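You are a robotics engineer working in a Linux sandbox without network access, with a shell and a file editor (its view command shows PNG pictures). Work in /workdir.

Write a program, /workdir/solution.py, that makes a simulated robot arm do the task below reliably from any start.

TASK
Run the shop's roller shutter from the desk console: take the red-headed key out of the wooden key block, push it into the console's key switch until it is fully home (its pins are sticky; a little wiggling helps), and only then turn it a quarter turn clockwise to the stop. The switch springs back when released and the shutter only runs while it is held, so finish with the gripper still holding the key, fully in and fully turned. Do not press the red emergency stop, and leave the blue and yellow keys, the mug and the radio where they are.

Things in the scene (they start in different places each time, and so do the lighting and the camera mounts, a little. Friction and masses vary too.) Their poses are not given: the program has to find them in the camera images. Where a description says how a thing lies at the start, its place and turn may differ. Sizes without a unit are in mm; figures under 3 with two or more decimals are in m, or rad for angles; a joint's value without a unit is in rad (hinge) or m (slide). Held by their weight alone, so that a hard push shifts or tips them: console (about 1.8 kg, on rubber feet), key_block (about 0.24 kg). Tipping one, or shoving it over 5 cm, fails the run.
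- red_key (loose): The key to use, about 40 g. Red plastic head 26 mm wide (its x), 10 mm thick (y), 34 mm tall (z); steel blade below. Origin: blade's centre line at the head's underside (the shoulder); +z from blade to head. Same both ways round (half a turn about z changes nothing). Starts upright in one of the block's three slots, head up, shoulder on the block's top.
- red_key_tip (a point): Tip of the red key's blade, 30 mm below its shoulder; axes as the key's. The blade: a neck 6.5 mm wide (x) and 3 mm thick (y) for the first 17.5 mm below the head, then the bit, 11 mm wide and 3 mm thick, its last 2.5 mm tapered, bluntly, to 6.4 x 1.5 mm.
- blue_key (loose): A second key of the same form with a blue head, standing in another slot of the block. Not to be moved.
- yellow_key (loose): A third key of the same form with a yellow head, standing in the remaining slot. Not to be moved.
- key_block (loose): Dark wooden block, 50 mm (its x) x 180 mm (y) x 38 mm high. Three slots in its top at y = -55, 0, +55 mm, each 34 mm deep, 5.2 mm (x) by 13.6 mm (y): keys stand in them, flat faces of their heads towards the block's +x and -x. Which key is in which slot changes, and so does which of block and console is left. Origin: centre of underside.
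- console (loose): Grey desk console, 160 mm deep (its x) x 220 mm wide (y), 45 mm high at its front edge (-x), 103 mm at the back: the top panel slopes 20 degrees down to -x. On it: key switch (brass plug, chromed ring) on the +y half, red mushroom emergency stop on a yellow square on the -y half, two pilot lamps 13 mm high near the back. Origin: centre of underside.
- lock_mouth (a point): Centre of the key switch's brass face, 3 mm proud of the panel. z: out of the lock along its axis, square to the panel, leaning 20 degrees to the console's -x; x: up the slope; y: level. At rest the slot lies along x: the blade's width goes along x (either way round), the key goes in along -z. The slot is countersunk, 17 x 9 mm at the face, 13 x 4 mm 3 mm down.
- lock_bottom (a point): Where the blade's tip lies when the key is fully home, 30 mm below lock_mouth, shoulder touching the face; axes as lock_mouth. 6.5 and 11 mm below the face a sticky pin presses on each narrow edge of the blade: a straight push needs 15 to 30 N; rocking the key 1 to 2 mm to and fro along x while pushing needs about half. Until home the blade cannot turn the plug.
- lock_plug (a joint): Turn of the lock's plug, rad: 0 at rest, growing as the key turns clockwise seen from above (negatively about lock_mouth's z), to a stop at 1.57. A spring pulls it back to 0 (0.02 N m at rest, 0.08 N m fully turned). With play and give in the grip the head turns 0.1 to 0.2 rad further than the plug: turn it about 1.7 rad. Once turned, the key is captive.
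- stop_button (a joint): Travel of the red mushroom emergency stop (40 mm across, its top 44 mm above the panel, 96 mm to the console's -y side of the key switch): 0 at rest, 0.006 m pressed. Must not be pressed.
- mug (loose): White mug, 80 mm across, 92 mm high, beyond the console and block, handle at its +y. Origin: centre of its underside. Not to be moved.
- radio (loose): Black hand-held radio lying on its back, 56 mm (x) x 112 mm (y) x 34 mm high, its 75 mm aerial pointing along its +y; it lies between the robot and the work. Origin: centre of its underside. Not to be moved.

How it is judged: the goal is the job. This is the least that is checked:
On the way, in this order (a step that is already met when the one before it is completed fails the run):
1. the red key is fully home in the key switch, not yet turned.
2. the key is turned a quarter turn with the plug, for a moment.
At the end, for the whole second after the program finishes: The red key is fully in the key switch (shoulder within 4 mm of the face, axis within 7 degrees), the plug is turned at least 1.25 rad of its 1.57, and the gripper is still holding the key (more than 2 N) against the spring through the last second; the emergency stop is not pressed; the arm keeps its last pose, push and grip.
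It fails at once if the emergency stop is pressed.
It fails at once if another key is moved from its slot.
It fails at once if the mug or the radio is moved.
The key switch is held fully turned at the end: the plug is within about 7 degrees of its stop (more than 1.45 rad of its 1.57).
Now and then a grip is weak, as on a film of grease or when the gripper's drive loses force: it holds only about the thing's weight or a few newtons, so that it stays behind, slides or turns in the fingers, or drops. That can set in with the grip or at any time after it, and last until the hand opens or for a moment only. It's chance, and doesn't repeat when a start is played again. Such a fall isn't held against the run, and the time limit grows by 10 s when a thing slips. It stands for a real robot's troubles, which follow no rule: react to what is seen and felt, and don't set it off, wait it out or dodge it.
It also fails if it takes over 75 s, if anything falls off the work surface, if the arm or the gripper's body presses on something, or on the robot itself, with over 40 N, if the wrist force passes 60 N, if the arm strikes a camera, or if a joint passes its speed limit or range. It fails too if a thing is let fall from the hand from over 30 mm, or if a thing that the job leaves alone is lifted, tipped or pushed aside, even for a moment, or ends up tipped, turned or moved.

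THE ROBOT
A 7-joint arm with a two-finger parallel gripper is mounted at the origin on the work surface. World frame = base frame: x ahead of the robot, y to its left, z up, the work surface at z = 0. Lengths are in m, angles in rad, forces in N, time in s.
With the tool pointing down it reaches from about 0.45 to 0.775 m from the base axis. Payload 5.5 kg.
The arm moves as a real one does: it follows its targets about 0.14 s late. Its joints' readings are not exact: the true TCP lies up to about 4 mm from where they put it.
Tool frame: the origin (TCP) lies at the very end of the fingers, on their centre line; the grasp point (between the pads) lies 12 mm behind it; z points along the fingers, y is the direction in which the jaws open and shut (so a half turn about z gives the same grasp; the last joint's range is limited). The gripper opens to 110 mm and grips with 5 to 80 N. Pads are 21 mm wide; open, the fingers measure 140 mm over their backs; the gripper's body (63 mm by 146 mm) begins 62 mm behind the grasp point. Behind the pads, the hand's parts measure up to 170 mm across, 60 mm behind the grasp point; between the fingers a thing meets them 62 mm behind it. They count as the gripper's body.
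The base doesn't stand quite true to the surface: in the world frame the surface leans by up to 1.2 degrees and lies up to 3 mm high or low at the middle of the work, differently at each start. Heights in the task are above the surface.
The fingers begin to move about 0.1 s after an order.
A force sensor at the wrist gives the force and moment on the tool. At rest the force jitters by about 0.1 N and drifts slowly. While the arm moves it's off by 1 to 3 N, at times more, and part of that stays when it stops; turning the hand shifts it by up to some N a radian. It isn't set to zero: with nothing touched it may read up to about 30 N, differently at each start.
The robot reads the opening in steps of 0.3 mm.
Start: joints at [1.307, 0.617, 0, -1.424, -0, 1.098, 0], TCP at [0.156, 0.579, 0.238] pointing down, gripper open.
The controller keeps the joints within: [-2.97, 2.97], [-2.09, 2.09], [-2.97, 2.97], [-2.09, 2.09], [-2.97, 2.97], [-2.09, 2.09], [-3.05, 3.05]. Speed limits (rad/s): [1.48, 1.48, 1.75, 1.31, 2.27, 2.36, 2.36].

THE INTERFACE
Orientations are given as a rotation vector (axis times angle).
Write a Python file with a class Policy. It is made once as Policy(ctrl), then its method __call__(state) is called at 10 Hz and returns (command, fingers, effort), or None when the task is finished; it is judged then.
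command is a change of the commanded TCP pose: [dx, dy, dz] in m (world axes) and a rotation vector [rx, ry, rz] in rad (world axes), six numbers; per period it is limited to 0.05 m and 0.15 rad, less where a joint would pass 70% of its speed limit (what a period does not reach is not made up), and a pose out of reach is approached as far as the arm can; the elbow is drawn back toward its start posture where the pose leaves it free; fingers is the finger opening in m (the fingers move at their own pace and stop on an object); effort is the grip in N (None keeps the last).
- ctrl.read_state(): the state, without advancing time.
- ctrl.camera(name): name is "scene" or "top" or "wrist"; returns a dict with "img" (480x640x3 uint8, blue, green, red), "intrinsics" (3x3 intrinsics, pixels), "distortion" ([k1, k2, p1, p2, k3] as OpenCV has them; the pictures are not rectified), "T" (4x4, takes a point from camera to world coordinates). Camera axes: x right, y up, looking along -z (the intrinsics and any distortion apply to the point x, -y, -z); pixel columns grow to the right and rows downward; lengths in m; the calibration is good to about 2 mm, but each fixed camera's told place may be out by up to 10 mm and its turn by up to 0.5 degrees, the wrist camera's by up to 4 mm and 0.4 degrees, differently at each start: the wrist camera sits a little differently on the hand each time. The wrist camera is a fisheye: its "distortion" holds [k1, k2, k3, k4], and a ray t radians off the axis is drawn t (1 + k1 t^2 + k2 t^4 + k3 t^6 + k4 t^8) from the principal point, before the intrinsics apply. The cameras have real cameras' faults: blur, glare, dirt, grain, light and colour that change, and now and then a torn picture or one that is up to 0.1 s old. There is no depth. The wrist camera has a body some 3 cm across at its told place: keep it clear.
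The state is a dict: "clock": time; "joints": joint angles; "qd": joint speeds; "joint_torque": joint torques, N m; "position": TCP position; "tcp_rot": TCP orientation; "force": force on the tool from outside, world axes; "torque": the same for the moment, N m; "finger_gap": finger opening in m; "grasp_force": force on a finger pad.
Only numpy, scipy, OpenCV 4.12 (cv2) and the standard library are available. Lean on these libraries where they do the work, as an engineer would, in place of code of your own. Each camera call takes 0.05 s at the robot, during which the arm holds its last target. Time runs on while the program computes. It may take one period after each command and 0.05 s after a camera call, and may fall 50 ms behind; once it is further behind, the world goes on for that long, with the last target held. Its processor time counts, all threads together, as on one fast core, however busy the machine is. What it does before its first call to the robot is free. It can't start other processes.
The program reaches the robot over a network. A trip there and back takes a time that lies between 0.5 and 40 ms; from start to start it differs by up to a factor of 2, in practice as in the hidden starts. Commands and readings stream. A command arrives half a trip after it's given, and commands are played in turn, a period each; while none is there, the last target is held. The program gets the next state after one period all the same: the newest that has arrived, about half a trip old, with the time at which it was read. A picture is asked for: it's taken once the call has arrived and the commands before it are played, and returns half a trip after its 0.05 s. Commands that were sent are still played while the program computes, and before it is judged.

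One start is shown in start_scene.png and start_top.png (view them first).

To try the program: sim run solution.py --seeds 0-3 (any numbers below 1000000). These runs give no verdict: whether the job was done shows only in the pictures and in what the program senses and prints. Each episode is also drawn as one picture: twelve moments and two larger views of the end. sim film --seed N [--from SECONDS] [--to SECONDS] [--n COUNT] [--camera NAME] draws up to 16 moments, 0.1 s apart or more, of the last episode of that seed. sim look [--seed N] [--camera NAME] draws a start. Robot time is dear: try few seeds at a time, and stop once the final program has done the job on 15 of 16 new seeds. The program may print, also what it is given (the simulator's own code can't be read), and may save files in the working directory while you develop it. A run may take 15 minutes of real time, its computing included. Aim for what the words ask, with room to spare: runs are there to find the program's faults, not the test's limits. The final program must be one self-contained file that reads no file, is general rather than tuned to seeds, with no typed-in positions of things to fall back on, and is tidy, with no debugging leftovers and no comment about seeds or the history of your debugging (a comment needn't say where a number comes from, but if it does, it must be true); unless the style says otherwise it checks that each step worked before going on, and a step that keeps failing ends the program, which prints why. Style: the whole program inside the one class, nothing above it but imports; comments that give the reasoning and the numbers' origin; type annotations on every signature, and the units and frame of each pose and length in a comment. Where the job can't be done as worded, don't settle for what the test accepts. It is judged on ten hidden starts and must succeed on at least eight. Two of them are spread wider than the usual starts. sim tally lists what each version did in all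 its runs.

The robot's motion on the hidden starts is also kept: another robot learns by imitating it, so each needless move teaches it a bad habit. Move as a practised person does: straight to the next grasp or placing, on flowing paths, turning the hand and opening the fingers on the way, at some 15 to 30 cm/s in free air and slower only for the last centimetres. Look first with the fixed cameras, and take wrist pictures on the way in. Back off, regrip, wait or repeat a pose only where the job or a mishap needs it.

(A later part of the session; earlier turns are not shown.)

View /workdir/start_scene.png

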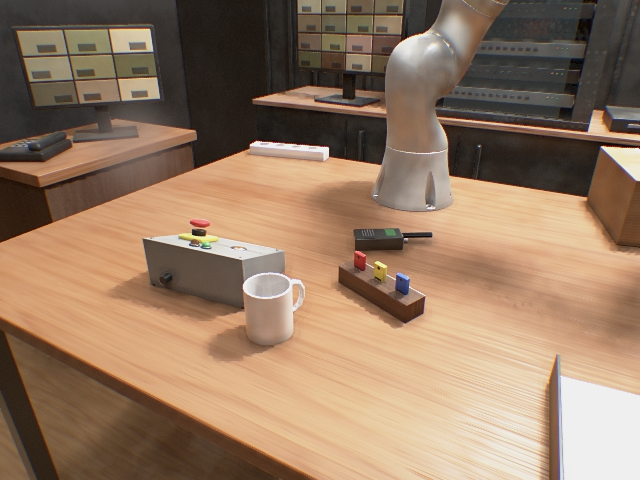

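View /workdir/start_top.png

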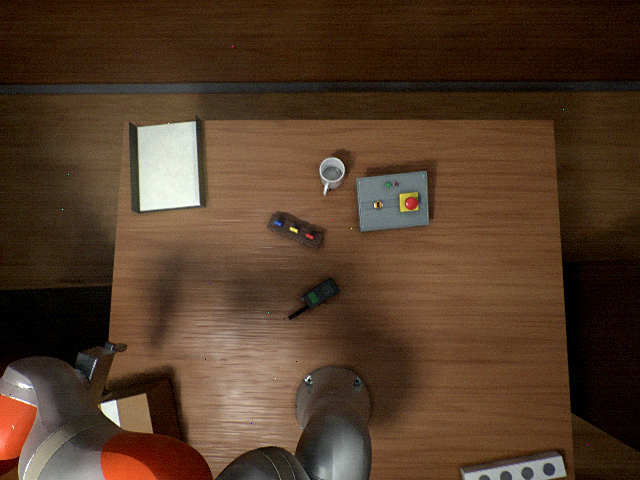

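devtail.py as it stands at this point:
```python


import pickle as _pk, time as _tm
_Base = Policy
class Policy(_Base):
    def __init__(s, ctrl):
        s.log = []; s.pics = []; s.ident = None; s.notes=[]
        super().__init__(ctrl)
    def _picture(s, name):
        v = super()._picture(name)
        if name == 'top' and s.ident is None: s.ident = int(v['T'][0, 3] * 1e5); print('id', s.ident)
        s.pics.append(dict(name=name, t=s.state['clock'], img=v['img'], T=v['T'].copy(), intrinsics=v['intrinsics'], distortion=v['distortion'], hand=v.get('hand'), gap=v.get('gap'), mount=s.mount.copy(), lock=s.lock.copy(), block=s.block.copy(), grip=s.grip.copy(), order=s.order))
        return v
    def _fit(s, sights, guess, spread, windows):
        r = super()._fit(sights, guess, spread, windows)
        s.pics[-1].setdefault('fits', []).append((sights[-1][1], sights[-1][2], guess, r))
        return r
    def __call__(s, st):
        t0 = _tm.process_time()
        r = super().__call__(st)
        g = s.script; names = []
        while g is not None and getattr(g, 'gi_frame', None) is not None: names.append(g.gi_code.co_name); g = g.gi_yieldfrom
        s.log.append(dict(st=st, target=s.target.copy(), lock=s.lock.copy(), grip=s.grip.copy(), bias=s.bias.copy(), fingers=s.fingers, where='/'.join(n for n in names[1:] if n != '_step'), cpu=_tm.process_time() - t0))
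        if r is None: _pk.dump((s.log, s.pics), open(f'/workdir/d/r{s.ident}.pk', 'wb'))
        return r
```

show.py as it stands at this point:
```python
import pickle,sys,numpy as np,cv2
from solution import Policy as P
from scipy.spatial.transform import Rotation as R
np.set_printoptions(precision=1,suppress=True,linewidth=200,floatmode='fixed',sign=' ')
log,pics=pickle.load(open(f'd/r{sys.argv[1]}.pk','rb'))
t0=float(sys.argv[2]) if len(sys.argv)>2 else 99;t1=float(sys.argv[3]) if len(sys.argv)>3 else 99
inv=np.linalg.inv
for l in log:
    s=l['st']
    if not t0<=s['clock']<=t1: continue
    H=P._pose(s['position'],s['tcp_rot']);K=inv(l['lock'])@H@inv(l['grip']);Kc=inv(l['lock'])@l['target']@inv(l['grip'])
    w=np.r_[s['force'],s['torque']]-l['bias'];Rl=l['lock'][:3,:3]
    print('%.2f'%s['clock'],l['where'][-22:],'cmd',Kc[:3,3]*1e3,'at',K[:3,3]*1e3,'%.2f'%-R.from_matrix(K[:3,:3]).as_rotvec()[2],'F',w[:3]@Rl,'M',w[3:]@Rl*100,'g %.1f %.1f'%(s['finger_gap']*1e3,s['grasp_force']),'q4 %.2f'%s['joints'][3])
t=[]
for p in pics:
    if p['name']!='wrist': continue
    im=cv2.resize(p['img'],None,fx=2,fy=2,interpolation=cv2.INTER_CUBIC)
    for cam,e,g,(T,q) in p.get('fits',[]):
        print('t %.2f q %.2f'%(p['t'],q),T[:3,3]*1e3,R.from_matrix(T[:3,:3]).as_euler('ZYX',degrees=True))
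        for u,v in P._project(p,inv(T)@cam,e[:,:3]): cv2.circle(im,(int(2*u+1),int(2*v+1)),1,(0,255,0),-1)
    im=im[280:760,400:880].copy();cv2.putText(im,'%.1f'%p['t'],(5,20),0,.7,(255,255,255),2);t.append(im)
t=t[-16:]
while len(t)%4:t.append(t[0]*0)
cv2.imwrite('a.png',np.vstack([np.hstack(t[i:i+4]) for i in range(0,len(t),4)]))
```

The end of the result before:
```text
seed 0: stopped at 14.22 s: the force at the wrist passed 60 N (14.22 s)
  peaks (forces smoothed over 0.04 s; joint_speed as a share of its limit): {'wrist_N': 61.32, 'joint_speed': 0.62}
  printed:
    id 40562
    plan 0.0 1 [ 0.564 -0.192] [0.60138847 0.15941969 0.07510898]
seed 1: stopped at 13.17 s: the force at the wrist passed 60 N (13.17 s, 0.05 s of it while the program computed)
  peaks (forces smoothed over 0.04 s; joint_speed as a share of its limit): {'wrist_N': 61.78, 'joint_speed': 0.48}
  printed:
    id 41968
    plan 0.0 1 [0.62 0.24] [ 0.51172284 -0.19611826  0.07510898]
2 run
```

```bash
cd /workdir; python3 - <<'E'
s=open('devtail.py').read()
s=s.replace("""        if r is None: _pk.dump((s.log, s.pics), open(f'/workdir/d/r{s.ident}.pk', 'wb'))
""","""        if s.out is None: s.out = open(f'/workdir/d/r{s.ident}.pk', 'wb')
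        _pk.dump((s.log, s.pics), s.out); s.out.flush(); s.log = []; s.pics = []
""").replace("s.notes=[]","s.out=None")
open('devtail.py','w').write(s)
s=open('show.py').read()
s=s.replace("log,pics=pickle.load(open(f'd/r{sys.argv[1]}.pk','rb'))","from load import load\nlog,pics=load(sys.argv[1])")
open('show.py','w').write(s)
open('load.py','w').write('''import pickle
def load(i):
    f=open(f'd/r{i}.pk','rb');L=[];P=[]
    while True:
        try: a,b=pickle.load(f)
        except Exception: return L,P
        L+=a;P+=b
''')
E
./go 1; python3 show.py 41968 0 20
```

View /workdir/a.png

```text
seed 1: stopped at 13.52 s: the force at the wrist passed 60 N (13.52 s, 0.12 s of it while the program computed)
  peaks (forces smoothed over 0.04 s; joint_speed as a share of its limit): {'wrist_N': 61.66, 'joint_speed': 0.48}
  printed:
    id 41968
    plan 0.0 1 [0.62 0.24] [ 0.51172284 -0.19611826  0.07510898]
1 run
0.00 _follow cmd [-35.9 843.1 176.0] at [-39.9 847.2 177.7] -0.98 F [ -3.5 -11.7  -4.4] M [ 4.3 -6.5 12.5] g 110.6 0.0 q4 -1.42
0.47 _follow cmd [-28.0 834.8 172.4] at [-39.9 847.2 177.7] -0.98 F [ -3.9 -11.1  -4.2] M [ 7.3 -3.2 11.4] g 110.6 0.0 q4 -1.42
0.57 _follow cmd [-16.1 822.4 167.0] at [-38.1 845.4 176.9] -0.98 F [ -3.7 -10.2  -3.5] M [ 10.3   0.7  10.7] g 98.9 0.0 q4 -1.43
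0.68 _follow cmd [ -0.5 805.7 160.0] at [-32.8 839.9 174.6] -0.98 F [ -5.2 -10.2  -4.4] M [ 10.0   0.7  10.2] g 61.5 0.0 q4 -1.43
0.78 _follow cmd [  17.5  786.0  151.8] at [-23.6 830.4 170.4] -0.99 F [ -4.8 -10.0  -5.4] M [ 10.0   1.1   9.6] g 46.0 0.0 q4 -1.44
0.88 _follow cmd [  35.3  766.1  143.7] at [-10.6 816.8 164.6] -0.99 F [ -4.7 -10.7  -3.9] M [ 9.3  0.1  9.0] g 44.2 0.0 q4 -1.45
0.97 _follow cmd [  52.7  746.1  135.7] at [   5.7  799.5  157.3] -1.00 F [ -3.1 -11.8  -5.0] M [ 6.2 -3.7 10.5] g 43.9 0.0 q4 -1.46
1.07 _follow cmd [  69.8  725.8  127.8] at [  23.2  780.2  149.2] -1.02 F [ -4.3 -10.4  -3.4] M [ 5.1 -6.1 10.9] g 43.9 0.0 q4 -1.47
1.18 _follow cmd [  86.5  705.2  120.0] at [  40.8  760.4  141.2] -1.04 F [ -5.7 -11.5  -5.5] M [ 4.4 -5.9 11.8] g 43.9 0.0 q4 -1.47
1.27 _follow cmd [ 102.8  684.4  112.4] at [  58.0  740.2  133.3] -1.06 F [ -2.4 -10.6  -3.7] M [ 4.8 -5.9 10.8] g 43.9 0.0 q4 -1.47
1.38 _follow cmd [ 118.6  663.3  104.8] at [  75.0  719.9  125.4] -1.09 F [ -2.0 -10.8  -4.2] M [ 4.6 -5.9 10.6] g 43.9 0.0 q4 -1.47
1.48 _follow cmd [ 133.9  641.8   97.5] at [  91.6  699.2  117.7] -1.12 F [ -2.3 -10.5  -4.7] M [ 3.7 -5.7  9.6] g 43.9 0.0 q4 -1.47
1.57 _follow cmd [ 148.7  619.9   90.3] at [ 107.7  678.3  110.1] -1.15 F [ -3.8 -10.0  -5.8] M [ 5.4 -5.2  9.4] g 43.9 0.0 q4 -1.46
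1.68 _follow cmd [ 162.9  597.6   83.3] at [ 123.4  657.1  102.6] -1.19 F [ -4.4 -10.0  -3.7] M [ 4.9 -5.3  8.7] g 43.9 0.0 q4 -1.45
1.77 _follow cmd [ 176.4  574.7   76.5] at [ 138.6  635.5   95.3] -1.23 F [ -4.2 -10.5  -4.3] M [ 4.3 -5.4  8.7] g 43.9 0.0 q4 -1.44
1.88 _follow cmd [ 188.9  551.1   70.0] at [ 153.2  613.4   88.1] -1.26 F [ -2.1 -10.3  -2.7] M [ 5.1 -5.5  7.5] g 43.9 0.0 q4 -1.43
1.98 _follow cmd [ 200.4  526.9   63.8] at [ 167.1  590.8   81.2] -1.30 F [ -2.9 -10.6  -4.1] M [ 4.7 -5.2  5.9] g 43.9 0.0 q4 -1.41
2.08 _follow cmd [ 210.5  501.9   58.0] at [ 180.3  567.7   74.5] -1.34 F [ -2.0 -11.1  -5.0] M [ 4.9 -5.0  6.0] g 43.9 0.0 q4 -1.40
2.17 _follow cmd [ 218.9  476.0   52.8] at [ 192.5  544.0   68.1] -1.37 F [ -0.8 -10.1  -5.8] M [ 5.1 -5.2  5.5] g 43.9 0.0 q4 -1.38
2.27 _follow cmd [ 226.1  449.7   47.6] at [ 203.5  519.5   62.0] -1.40 F [ -0.8 -11.1  -4.2] M [ 5.4 -5.9  5.3] g 43.9 0.0 q4 -1.37
2.38 _follow cmd [ 232.7  423.5   41.2] at [ 213.1  494.2   56.5] -1.43 F [ -2.3 -10.7  -3.6] M [ 5.1 -6.2  4.8] g 43.9 0.0 q4 -1.35
2.48 _follow cmd [ 238.7  397.4   33.1] at [ 221.2  468.2   51.2] -1.46 F [ -3.2 -11.5  -4.8] M [ 4.7 -3.1  3.5] g 43.9 0.0 q4 -1.34
2.58 _follow cmd [ 243.6  372.0   22.6] at [ 228.3  442.0   45.3] -1.48 F [ -2.6 -10.0  -4.9] M [ 3.0 -2.9  2.8] g 43.9 0.0 q4 -1.33
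2.67 _follow cmd [ 246.2  351.1   10.3] at [ 234.8  415.8   38.4] -1.50 F [ -1.9 -11.9  -2.7] M [ 2.9 -2.9  3.9] g 43.9 0.0 q4 -1.31
2.77 _follow cmd [246.2 336.5  -3.5] at [ 240.4  390.1   29.4] -1.51 F [ -2.7 -11.7  -2.3] M [ 0.2 -3.1  4.7] g 43.9 0.0 q4 -1.30
2.88 _follow cmd [243.9 328.8 -17.1] at [ 244.4  366.6   18.5] -1.52 F [ -2.7 -11.5  -4.3] M [-4.0 -4.9  6.0] g 43.9 0.0 q4 -1.28
2.98 _follow cmd [240.7 326.5 -28.1] at [ 246.1  347.9    5.9] -1.52 F [ -3.9 -12.4  -4.2] M [-6.1 -5.3  7.1] g 43.9 0.0 q4 -1.26
3.08 _follow cmd [239.7 326.3 -31.0] at [245.2 335.4  -7.6] -1.52 F [ -3.2 -13.3  -5.3] M [-5.9 -5.0  5.7] g 43.9 0.0 q4 -1.25
3.17 _close_in cmd [240.2 319.6 -40.7] at [242.8 329.0 -20.0] -1.52 F [ -3.2 -12.9  -6.0] M [-3.2 -4.6  4.6] g 43.9 0.0 q4 -1.25
3.37 _close_in cmd [238.3 317.6 -49.6] at [239.8 326.4 -30.3] -1.52 F [ -4.0 -10.6  -3.7] M [ 7.1  1.4  1.0] g 43.9 0.0 q4 -1.25
3.47 _close_in cmd [235.5 317.0 -58.2] at [240.2 323.4 -35.2] -1.52 F [ -2.7 -11.1  -3.5] M [ 4.3 -3.6  2.8] g 43.9 0.0 q4 -1.24
3.57 _close_in cmd [232.1 316.6 -66.5] at [239.4 319.5 -43.5] -1.52 F [ -3.9 -11.8  -5.2] M [-0.5 -4.3  4.8] g 43.9 0.0 q4 -1.24
3.76 _close_in cmd [229.0 316.5 -74.9] at [235.7 317.1 -56.8] -1.53 F [ -3.0 -11.4  -4.8] M [ 3.4 -1.7  3.8] g 43.9 0.0 q4 -1.23
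3.86 _close_in cmd [225.9 316.5 -83.4] at [234.2 316.8 -61.7] -1.53 F [ -3.2 -11.1  -4.1] M [ 3.3 -2.7  2.8] g 43.9 0.0 q4 -1.23
3.96 _close_in cmd [222.8 316.4 -91.8] at [231.2 316.6 -69.2] -1.53 F [ -4.1 -11.1  -5.4] M [ 2.6 -2.7  2.8] g 43.9 0.0 q4 -1.23
4.06 _close_in cmd [ 219.7  316.4 -100.3] at [228.1 316.5 -77.5] -1.53 F [ -2.5 -11.1  -4.5] M [ 3.3 -3.0  3.2] g 43.9 0.0 q4 -1.23
4.16 _close_in cmd [ 217.1  316.4 -107.5] at [225.0 316.5 -85.9] -1.53 F [ -2.6 -11.4  -4.1] M [ 3.4 -2.4  2.9] g 43.9 0.0 q4 -1.23
4.26 _close_in cmd [ 215.0  316.4 -113.2] at [221.9 316.4 -94.4] -1.53 F [ -3.2 -12.2  -4.5] M [ 2.7 -3.7  3.3] g 43.9 0.0 q4 -1.23
4.36 _close_in cmd [ 213.6  316.4 -117.1] at [ 219.0  316.5 -102.3] -1.53 F [ -2.2 -11.9  -4.1] M [ 3.8 -3.6  3.4] g 43.9 0.0 q4 -1.23
4.46 _close_in cmd [ 213.4  316.4 -117.5] at [ 216.6  316.4 -108.9] -1.53 F [ -3.2 -11.4  -4.7] M [ 3.3 -3.4  2.9] g 43.9 0.0 q4 -1.23
4.56 _hold cmd [ 213.4  316.4 -117.5] at [ 214.7  316.5 -114.0] -1.53 F [ -2.8 -11.5  -4.8] M [ 3.4 -3.8  3.1] g 43.9 0.0 q4 -1.23
4.66 _hold cmd [ 213.4  316.4 -117.5] at [ 213.7  316.5 -116.6] -1.53 F [ -3.1 -11.7  -5.0] M [ 3.0 -2.8  2.9] g 43.9 0.0 q4 -1.23
4.76 _hold cmd [ 213.4  316.4 -117.5] at [ 213.5  316.5 -117.3] -1.53 F [ -3.1 -11.5  -4.6] M [ 3.7 -3.3  2.4] g 32.4 0.0 q4 -1.23
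4.86 _hold cmd [ 213.4  316.4 -117.5] at [ 213.5  316.5 -117.5] -1.53 F [ -2.9 -11.2  -3.6] M [ 4.0  1.2  2.9] g 9.9 60.0 q4 -1.23
4.96 _hold cmd [ 213.4  316.4 -117.5] at [ 213.5  316.5 -117.5] -1.53 F [ -3.1 -11.3  -3.3] M [ 3.8  5.5  3.2] g 9.9 60.0 q4 -1.23
5.06 _follow cmd [ 215.5  316.4 -111.9] at [ 213.5  316.5 -117.5] -1.53 F [ -2.9 -11.3  -3.1] M [ 3.7  5.8  2.9] g 9.9 60.0 q4 -1.23
5.26 _follow cmd [ 218.9  316.4 -102.5] at [ 213.4  316.5 -117.4] -1.53 F [ -3.2 -11.2  -5.3] M [ 3.0 -4.8  3.4] g 9.9 60.0 q4 -1.23
5.36 _follow cmd [222.3 316.4 -93.1] at [ 214.2  316.5 -115.0] -1.53 F [ -3.9 -12.0  -5.9] M [ 3.7 -3.4  2.4] g 9.9 60.0 q4 -1.23
5.46 _follow cmd [225.7 316.4 -83.7] at [ 216.6  316.5 -108.4] -1.53 F [ -3.5 -11.5  -5.6] M [ 3.8 -3.0  2.7] g 9.9 60.0 q4 -1.23
5.56 _follow cmd [231.2 316.4 -68.7] at [220.0 316.4 -99.6] -1.53 F [ -2.1 -11.9  -5.1] M [ 4.3 -3.7  2.9] g 9.9 60.0 q4 -1.23
5.66 _follow cmd [238.7 316.5 -48.1] at [223.4 316.4 -90.2] -1.53 F [ -3.3 -11.7  -6.2] M [ 3.6 -3.5  3.2] g 9.9 60.0 q4 -1.23
5.76 _follow cmd [248.1 316.5 -22.4] at [227.6 316.4 -78.3] -1.53 F [ -4.2 -10.6  -6.7] M [ 4.2 -3.8  2.9] g 9.9 60.0 q4 -1.23
5.86 _follow cmd [ 255.1  314.3    2.6] at [233.8 316.4 -61.5] -1.52 F [ -3.4 -11.6  -6.2] M [ 3.5 -3.5  3.9] g 9.9 60.0 q4 -1.23
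5.96 _follow cmd [ 247.9  299.8   21.5] at [242.0 316.4 -39.5] -1.50 F [ -4.7 -11.0  -6.3] M [ 4.8 -5.0  3.4] g 9.9 60.0 q4 -1.23
6.06 _follow cmd [ 236.4  283.4   33.7] at [250.1 315.5 -15.0] -1.45 F [ -0.6 -10.6  -3.0] M [ 13.1 -11.4   1.0] g 9.9 60.0 q4 -1.23
6.16 _follow cmd [ 224.4  267.5   43.0] at [ 251.2  308.2    7.2] -1.39 F [-0.3 -9.5 -4.5] M [10.6 -8.9  3.2] g 9.9 60.0 q4 -1.26
6.26 _follow cmd [ 211.5  251.1   51.2] at [ 243.9  294.2   23.9] -1.32 F [ -1.3 -10.4  -2.6] M [ 1.2 -0.4  7.1] g 9.9 60.0 q4 -1.32
6.36 _follow cmd [ 198.3  234.7   58.4] at [ 232.9  278.4   35.8] -1.24 F [ -3.4 -10.5  -4.8] M [-3.0  3.4 11.0] g 9.9 60.0 q4 -1.38
6.46 _follow cmd [ 185.1  218.4   64.9] at [ 220.7  262.3   45.1] -1.14 F [ -3.4 -11.7  -5.5] M [-5.0  6.1 12.4] g 9.9 60.0 q4 -1.44
6.56 _follow cmd [ 171.7  202.2   71.0] at [ 207.9  246.0   53.1] -1.04 F [ -3.5 -10.4  -4.1] M [-7.5 10.6 14.9] g 9.9 60.0 q4 -1.50
6.66 _follow cmd [ 158.2  186.0   76.6] at [ 194.7  229.7   60.2] -0.94 F [ -4.6 -12.7  -4.7] M [-9.5 14.6 17.2] g 9.9 60.0 q4 -1.56
6.76 _follow cmd [ 144.4  169.5   82.0] at [ 181.3  213.4   66.6] -0.83 F [ -3.0 -12.1  -4.1] M [-10.9  18.1  19.3] g 9.9 60.0 q4 -1.62
6.86 _follow cmd [ 130.3  152.8   87.3] at [ 167.9  197.2   72.6] -0.72 F [ -3.2 -10.3  -5.4] M [-10.4  21.9  20.2] g 9.9 60.0 q4 -1.68
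6.96 _follow cmd [ 115.8  135.6   92.3] at [ 154.3  180.9   78.1] -0.62 F [-5.6 -9.8 -3.8] M [-11.2  26.1  21.5] g 9.9 60.0 q4 -1.73
7.06 _follow cmd [ 100.8  117.9   97.3] at [ 140.4  164.3   83.5] -0.51 F [ -4.1 -11.8  -5.4] M [-11.5  30.4  22.5] g 9.9 60.0 q4 -1.78
7.16 _follow cmd [  85.1   99.4  101.9] at [ 126.2  147.4   88.7] -0.41 F [-4.1 -8.8 -4.4] M [-11.7  33.7  21.4] g 9.9 60.0 q4 -1.82
7.26 _follow cmd [  68.7   80.1  106.1] at [ 111.5  130.0   93.7] -0.31 F [ -4.7 -12.4  -4.9] M [-10.6  37.3  21.6] g 9.9 60.0 q4 -1.86
7.36 _follow cmd [  51.5   60.0  109.5] at [  96.2  112.0   98.5] -0.22 F [ -5.9 -10.6  -3.1] M [-9.5 40.3 22.0] g 9.9 60.0 q4 -1.89
7.46 _follow cmd [  34.7   40.3  111.2] at [  80.3   93.2  103.0] -0.14 F [ -2.9 -11.8  -3.1] M [-8.6 43.4 21.5] g 9.9 60.0 q4 -1.92
7.56 _follow cmd [  20.4   23.7  110.5] at [  63.7   73.6  106.9] -0.08 F [ -5.6 -11.6  -4.5] M [-8.2 46.2 20.8] g 9.9 60.0 q4 -1.94
7.66 _follow cmd [   9.1   10.5  106.8] at [  46.8   53.9  109.7] -0.04 F [ -6.1 -12.8  -2.9] M [-11.4  49.7  20.5] g 9.9 60.0 q4 -1.96
7.76 _follow cmd [  2.0   2.3  99.1] at [  31.1   35.6  110.5] -0.01 F [ -5.1 -14.1  -1.8] M [-13.3  53.2  20.8] g 9.9 60.0 q4 -1.96
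7.86 _follow cmd [  0.0   0.0  90.3] at [  17.7   20.2  108.7] -0.00 F [ -6.1 -11.7  -3.9] M [-15.3  55.3  21.1] g 9.9 60.0 q4 -1.96
7.96 _follow cmd [-0.0 -0.0 90.0] at [   7.9    8.8  103.7] -0.00 F [ -4.5 -12.1  -3.7] M [-17.0  57.1  20.2] g 9.9 60.0 q4 -1.96
8.06 _close_in cmd [-2.9  5.5 78.7] at [-3.9 15.4 94.1] -0.03 F [ -5.2 -11.1  -5.8] M [-17.7  54.1  21.3] g 9.9 60.0 q4 -1.95
8.26 _close_in cmd [-1.0  1.3 69.7] at [-6.0 12.9 88.0] -0.03 F [ -4.8 -10.7  -3.7] M [-4.1 51.3 21.5] g 9.9 60.0 q4 -1.95
8.36 _close_in cmd [-0.4  0.1 60.6] at [-4.6  9.5 83.7] -0.02 F [ -4.7 -11.2  -3.9] M [-7.9 48.2 21.9] g 9.9 60.0 q4 -1.94
8.46 _close_in cmd [-0.3 -0.1 51.5] at [-2.6  4.4 75.7] -0.01 F [ -3.6 -12.0  -5.2] M [-11.9  46.7  20.5] g 9.9 60.0 q4 -1.93
8.65 _close_in cmd [-0.1 -0.1 44.2] at [-0.8  0.5 62.0] -0.00 F [ -4.3 -11.3  -4.5] M [-7.7 47.3 20.9] g 9.9 60.0 q4 -1.91
8.75 _close_in cmd [-0.0 -0.0 38.6] at [-0.5 -0.0 56.7] -0.00 F [ -3.6 -11.8  -4.6] M [-8.5 47.2 20.1] g 9.9 60.0 q4 -1.91
8.85 _close_in cmd [-0.0  0.0 35.0] at [-0.2 -0.1 49.4] -0.00 F [ -3.9 -12.3  -5.0] M [-8.1 46.6 20.9] g 9.9 60.0 q4 -1.90
8.95 _hold cmd [-0.0  0.0 35.0] at [-0.1 -0.1 42.8] -0.00 F [ -4.5 -11.4  -5.6] M [-8.4 46.5 20.6] g 9.9 60.0 q4 -1.90
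9.05 _hold cmd [-0.0  0.0 35.0] at [-0.1  0.0 37.9] -0.00 F [ -3.6 -11.8  -6.1] M [-8.2 47.0 20.1] g 9.9 60.0 q4 -1.90
9.15 _hold cmd [-0.0  0.0 35.0] at [-0.0  0.1 35.6] -0.00 F [ -3.9 -11.6  -5.0] M [-8.0 46.8 20.9] g 9.9 60.0 q4 -1.90
9.25  cmd [-0.0  0.0 34.0] at [-0.1  0.1 35.1] 0.00 F [ 0.0  0.0  0.0] M [ 0.0  0.0  0.0] g 9.9 60.0 q4 -1.90
9.44  cmd [-0.0  0.0 33.0] at [  0.0   0.0  35.0] -0.00 F [-0.3  0.1  0.3] M [-0.4 -0.3  0.2] g 9.9 60.0 q4 -1.90
9.54  cmd [-0.0  0.0 32.0] at [ 0.0 -0.0 34.5] 0.00 F [-0.1  0.1  0.1] M [ 0.4 -0.4 -0.1] g 9.9 60.0 q4 -1.90
9.64  cmd [-0.0  0.0 31.0] at [  0.0   0.0  33.7] -0.00 F [-0.3 -0.1  0.1] M [-0.1 -0.1 -0.1] g 9.9 60.0 q4 -1.90
9.74  cmd [-0.0  0.0 30.0] at [ 0.0 -0.0 32.7] 0.00 F [ 0.1 -0.1  0.3] M [ 0.1 -0.7 -0.0] g 9.9 60.0 q4 -1.89
9.84  cmd [-0.0 -0.0 29.0] at [  0.0   0.1  31.7] -0.00 F [-0.2 -0.1  0.3] M [-0.0 -0.5  1.2] g 9.9 60.0 q4 -1.89
9.94  cmd [-0.0  0.0 28.0] at [  0.0   0.0  30.7] -0.00 F [-0.4  0.0 -0.2] M [-0.4 -0.3  0.8] g 9.9 60.0 q4 -1.89
10.04  cmd [-0.0 -0.0 27.0] at [-0.0  0.0 29.7] -0.00 F [ 0.0 -0.3  0.0] M [-0.1 -0.2  0.1] g 9.9 60.0 q4 -1.89
10.14  cmd [-0.0 -0.0 26.0] at [-0.0  0.0 28.7] -0.00 F [ 0.0 -0.4  0.2] M [ 0.2 -0.4  0.1] g 9.9 60.0 q4 -1.89
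10.24  cmd [-0.0 -0.0 25.0] at [-0.0  0.0 27.7] 0.00 F [-0.0 -0.1  0.2] M [ 0.6 -0.7  0.2] g 9.9 60.0 q4 -1.89
10.34  cmd [-0.0 -0.0 24.0] at [  0.0   0.1  26.7] -0.00 F [ 0.0 -0.3  0.0] M [ 0.4 -0.3  0.0] g 9.9 60.0 q4 -1.89
10.44  cmd [-0.0 -0.0 23.1] at [  0.0   0.0  25.7] -0.00 F [-0.0 -0.1  0.4] M [-0.1 -0.7  0.3] g 9.9 60.0 q4 -1.89
10.54  cmd [-0.0 -0.0 22.1] at [  0.0   0.0  24.7] -0.00 F [-0.4 -0.1 -0.2] M [ 0.5 -0.5 -0.2] g 9.9 60.0 q4 -1.89
10.64  cmd [-0.0 -0.0 21.1] at [-0.0 -0.0 23.8] 0.00 F [-0.2 -0.2 -0.2] M [ 0.1 -0.8  0.6] g 9.9 60.0 q4 -1.89
10.74  cmd [-0.0 -0.0 20.1] at [-0.0 -0.0 22.8] 0.00 F [-0.1  0.0 -0.1] M [-0.5 -0.7  0.4] g 9.9 60.0 q4 -1.89
10.84  cmd [-0.0 -0.0 19.1] at [-0.0  0.0 21.8] 0.00 F [-1.3  0.5  3.3] M [ 7.4 25.2 -0.0] g 9.9 60.0 q4 -1.89
10.94  cmd [-0.1 -0.0 18.2] at [-0.2  0.0 20.8] 0.00 F [-2.5  0.8  2.7] M [ 13.9  60.4   0.8] g 9.9 60.0 q4 -1.89
11.04  cmd [-0.1 -0.0 17.2] at [-0.2  0.1 19.8] 0.00 F [-3.0  0.1  0.6] M [  5.1  62.1   0.2] g 9.9 60.0 q4 -1.89
11.14  cmd [-0.1  0.0 16.2] at [-0.2  0.1 18.8] 0.00 F [-2.4  0.3 -0.5] M [  5.0  52.7   0.9] g 9.9 60.0 q4 -1.89
11.24  cmd [-0.1  0.0 15.3] at [-0.2  0.0 17.9] 0.00 F [-2.8  0.3  0.7] M [  1.7  61.0   0.0] g 9.9 60.0 q4 -1.89
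11.34  cmd [-0.2  0.0 14.3] at [-0.3  0.0 16.9] 0.00 F [-2.8  0.3  0.4] M [  1.5  59.3   0.7] g 9.9 60.0 q4 -1.89
11.44  cmd [-0.2  0.0 13.3] at [-0.3  0.1 15.9] 0.00 F [-2.5 -0.3  0.6] M [  1.9  49.6   1.0] g 9.9 60.0 q4 -1.89
11.54  cmd [-0.2  0.0 12.3] at [-0.3  0.1 14.9] 0.00 F [-1.9 -0.1  1.0] M [  0.8  34.2   0.7] g 9.9 60.0 q4 -1.88
11.64  cmd [-0.2  0.0 11.3] at [-0.3  0.0 14.0] 0.00 F [-1.4 -0.2  1.0] M [  1.5  23.9   0.6] g 9.9 60.0 q4 -1.88
11.74  cmd [-0.2 -0.0 10.4] at [-0.3  0.0 13.0] 0.00 F [-0.9 -0.2  0.8] M [  0.4  18.4   0.4] g 9.9 60.0 q4 -1.88
11.84  cmd [-0.2 -0.0  9.4] at [-0.3  0.0 12.0] 0.00 F [-1.1 -0.2  1.2] M [  0.9  16.1   0.3] g 9.9 60.0 q4 -1.88
11.94  cmd [-0.3 -0.0  8.4] at [-0.3  0.0 11.0] 0.00 F [-0.8 -0.2  0.9] M [  0.7  14.9   0.5] g 9.9 60.0 q4 -1.88
12.04  cmd [-0.3 -0.0  7.5] at [-0.2 -0.0 10.1] 0.00 F [-0.6 -0.2  0.7] M [  1.2  13.6   0.4] g 9.9 60.0 q4 -1.88
12.14  cmd [-0.3 -0.0  6.5] at [-0.3  0.1  9.1] 0.00 F [-0.4  0.2  0.2] M [ 0.4  3.6  0.7] g 9.9 60.0 q4 -1.88
12.24  cmd [-0.3 -0.0  5.5] at [-0.3  0.0  8.1] 0.00 F [ 0.4  0.1  0.4] M [  0.1 -12.1  -0.2] g 9.9 60.0 q4 -1.88
12.34  cmd [-0.3 -0.0  4.5] at [-0.2  0.0  7.1] 0.00 F [ 0.7 -0.3  0.1] M [ -0.0 -17.9   0.4] g 9.9 60.0 q4 -1.88
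12.44  cmd [-0.2 -0.0  3.5] at [-0.2 -0.0  6.2] 0.00 F [ 0.6 -0.2  0.4] M [  0.8 -17.3   0.4] g 9.9 60.0 q4 -1.88
12.54  cmd [-0.2 -0.0  2.5] at [-0.2  0.0  5.2] 0.00 F [ 0.4  0.1  0.6] M [  0.3 -16.6  -0.3] g 9.9 60.0 q4 -1.88
12.64  cmd [-0.2 -0.0  1.5] at [-0.2 -0.0  4.2] 0.00 F [ 0.3  0.1  0.2] M [-0.9 -8.9 -0.5] g 9.9 60.0 q4 -1.88
12.74  cmd [-0.2 -0.0  0.5] at [-0.3  0.0  3.2] 0.00 F [-0.4 -0.2  0.6] M [-0.3  0.1 -0.3] g 9.9 60.0 q4 -1.88
12.84  cmd [-0.2 -0.0 -0.5] at [-0.2  0.0  2.2] -0.00 F [-0.0  0.1  0.0] M [ 0.1 -0.4  0.5] g 9.9 60.0 q4 -1.88
12.94  cmd [-0.2 -0.0 -1.5] at [-0.2  0.0  1.2] 0.00 F [ 0.2  0.1  0.1] M [-0.6 -0.6  0.2] g 9.9 60.0 q4 -1.87
13.04  cmd [-0.2 -0.0 -2.5] at [-0.2  0.0  0.2] 0.00 F [-0.2  0.0  0.4] M [ 0.4  0.1  0.4] g 9.9 60.0 q4 -1.87
13.14  cmd [-0.2 -0.0 -3.5] at [-0.2  0.0 -0.8] -0.00 F [ 0.0  0.3  0.3] M [ 0.2  0.3  0.7] g 9.9 60.0 q4 -1.87
13.24  cmd [-0.2 -0.0 -4.5] at [-0.3  0.1 -1.8] -0.00 F [ 0.1 -0.0  0.0] M [ 0.2  0.1  0.1] g 9.9 60.0 q4 -1.87
13.34  cmd [-0.3  0.0 -5.0] at [-0.2  0.0 -2.7] 0.00 F [-0.8  1.6 14.4] M [ 36.8  22.3   0.2] g 9.9 60.0 q4 -1.87
13.44 _hold cmd [-0.3  0.0 -5.0] at [-0.1 -0.1 -3.3] 0.00 F [-4.6  6.2 46.7] M [ 139.2   96.7    0.2] g 9.9 60.0 q4 -1.87
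t 0.00 q 0.86 [-1.2 -1.0 -0.2] [ 0.2  0.1 -0.1]
t 3.17 q 0.74 [-1.2 -0.9 -0.0] [ 0.2  0.1 -0.1]
t 3.17 q 0.71 [ 627.7  232.3    0.5] [16.5  0.2 -0.1]
t 3.57 q 0.58 [627.2 231.9  -0.4] [16.4  0.3 -0.1]
t 8.06 q 0.85 [ 519.8 -208.7   79.0] [ 16.0 -19.5  -0.3]
t 8.46 q 0.84 [ 519.7 -208.7   79.1] [ 16.0 -19.4  -0.3]
```

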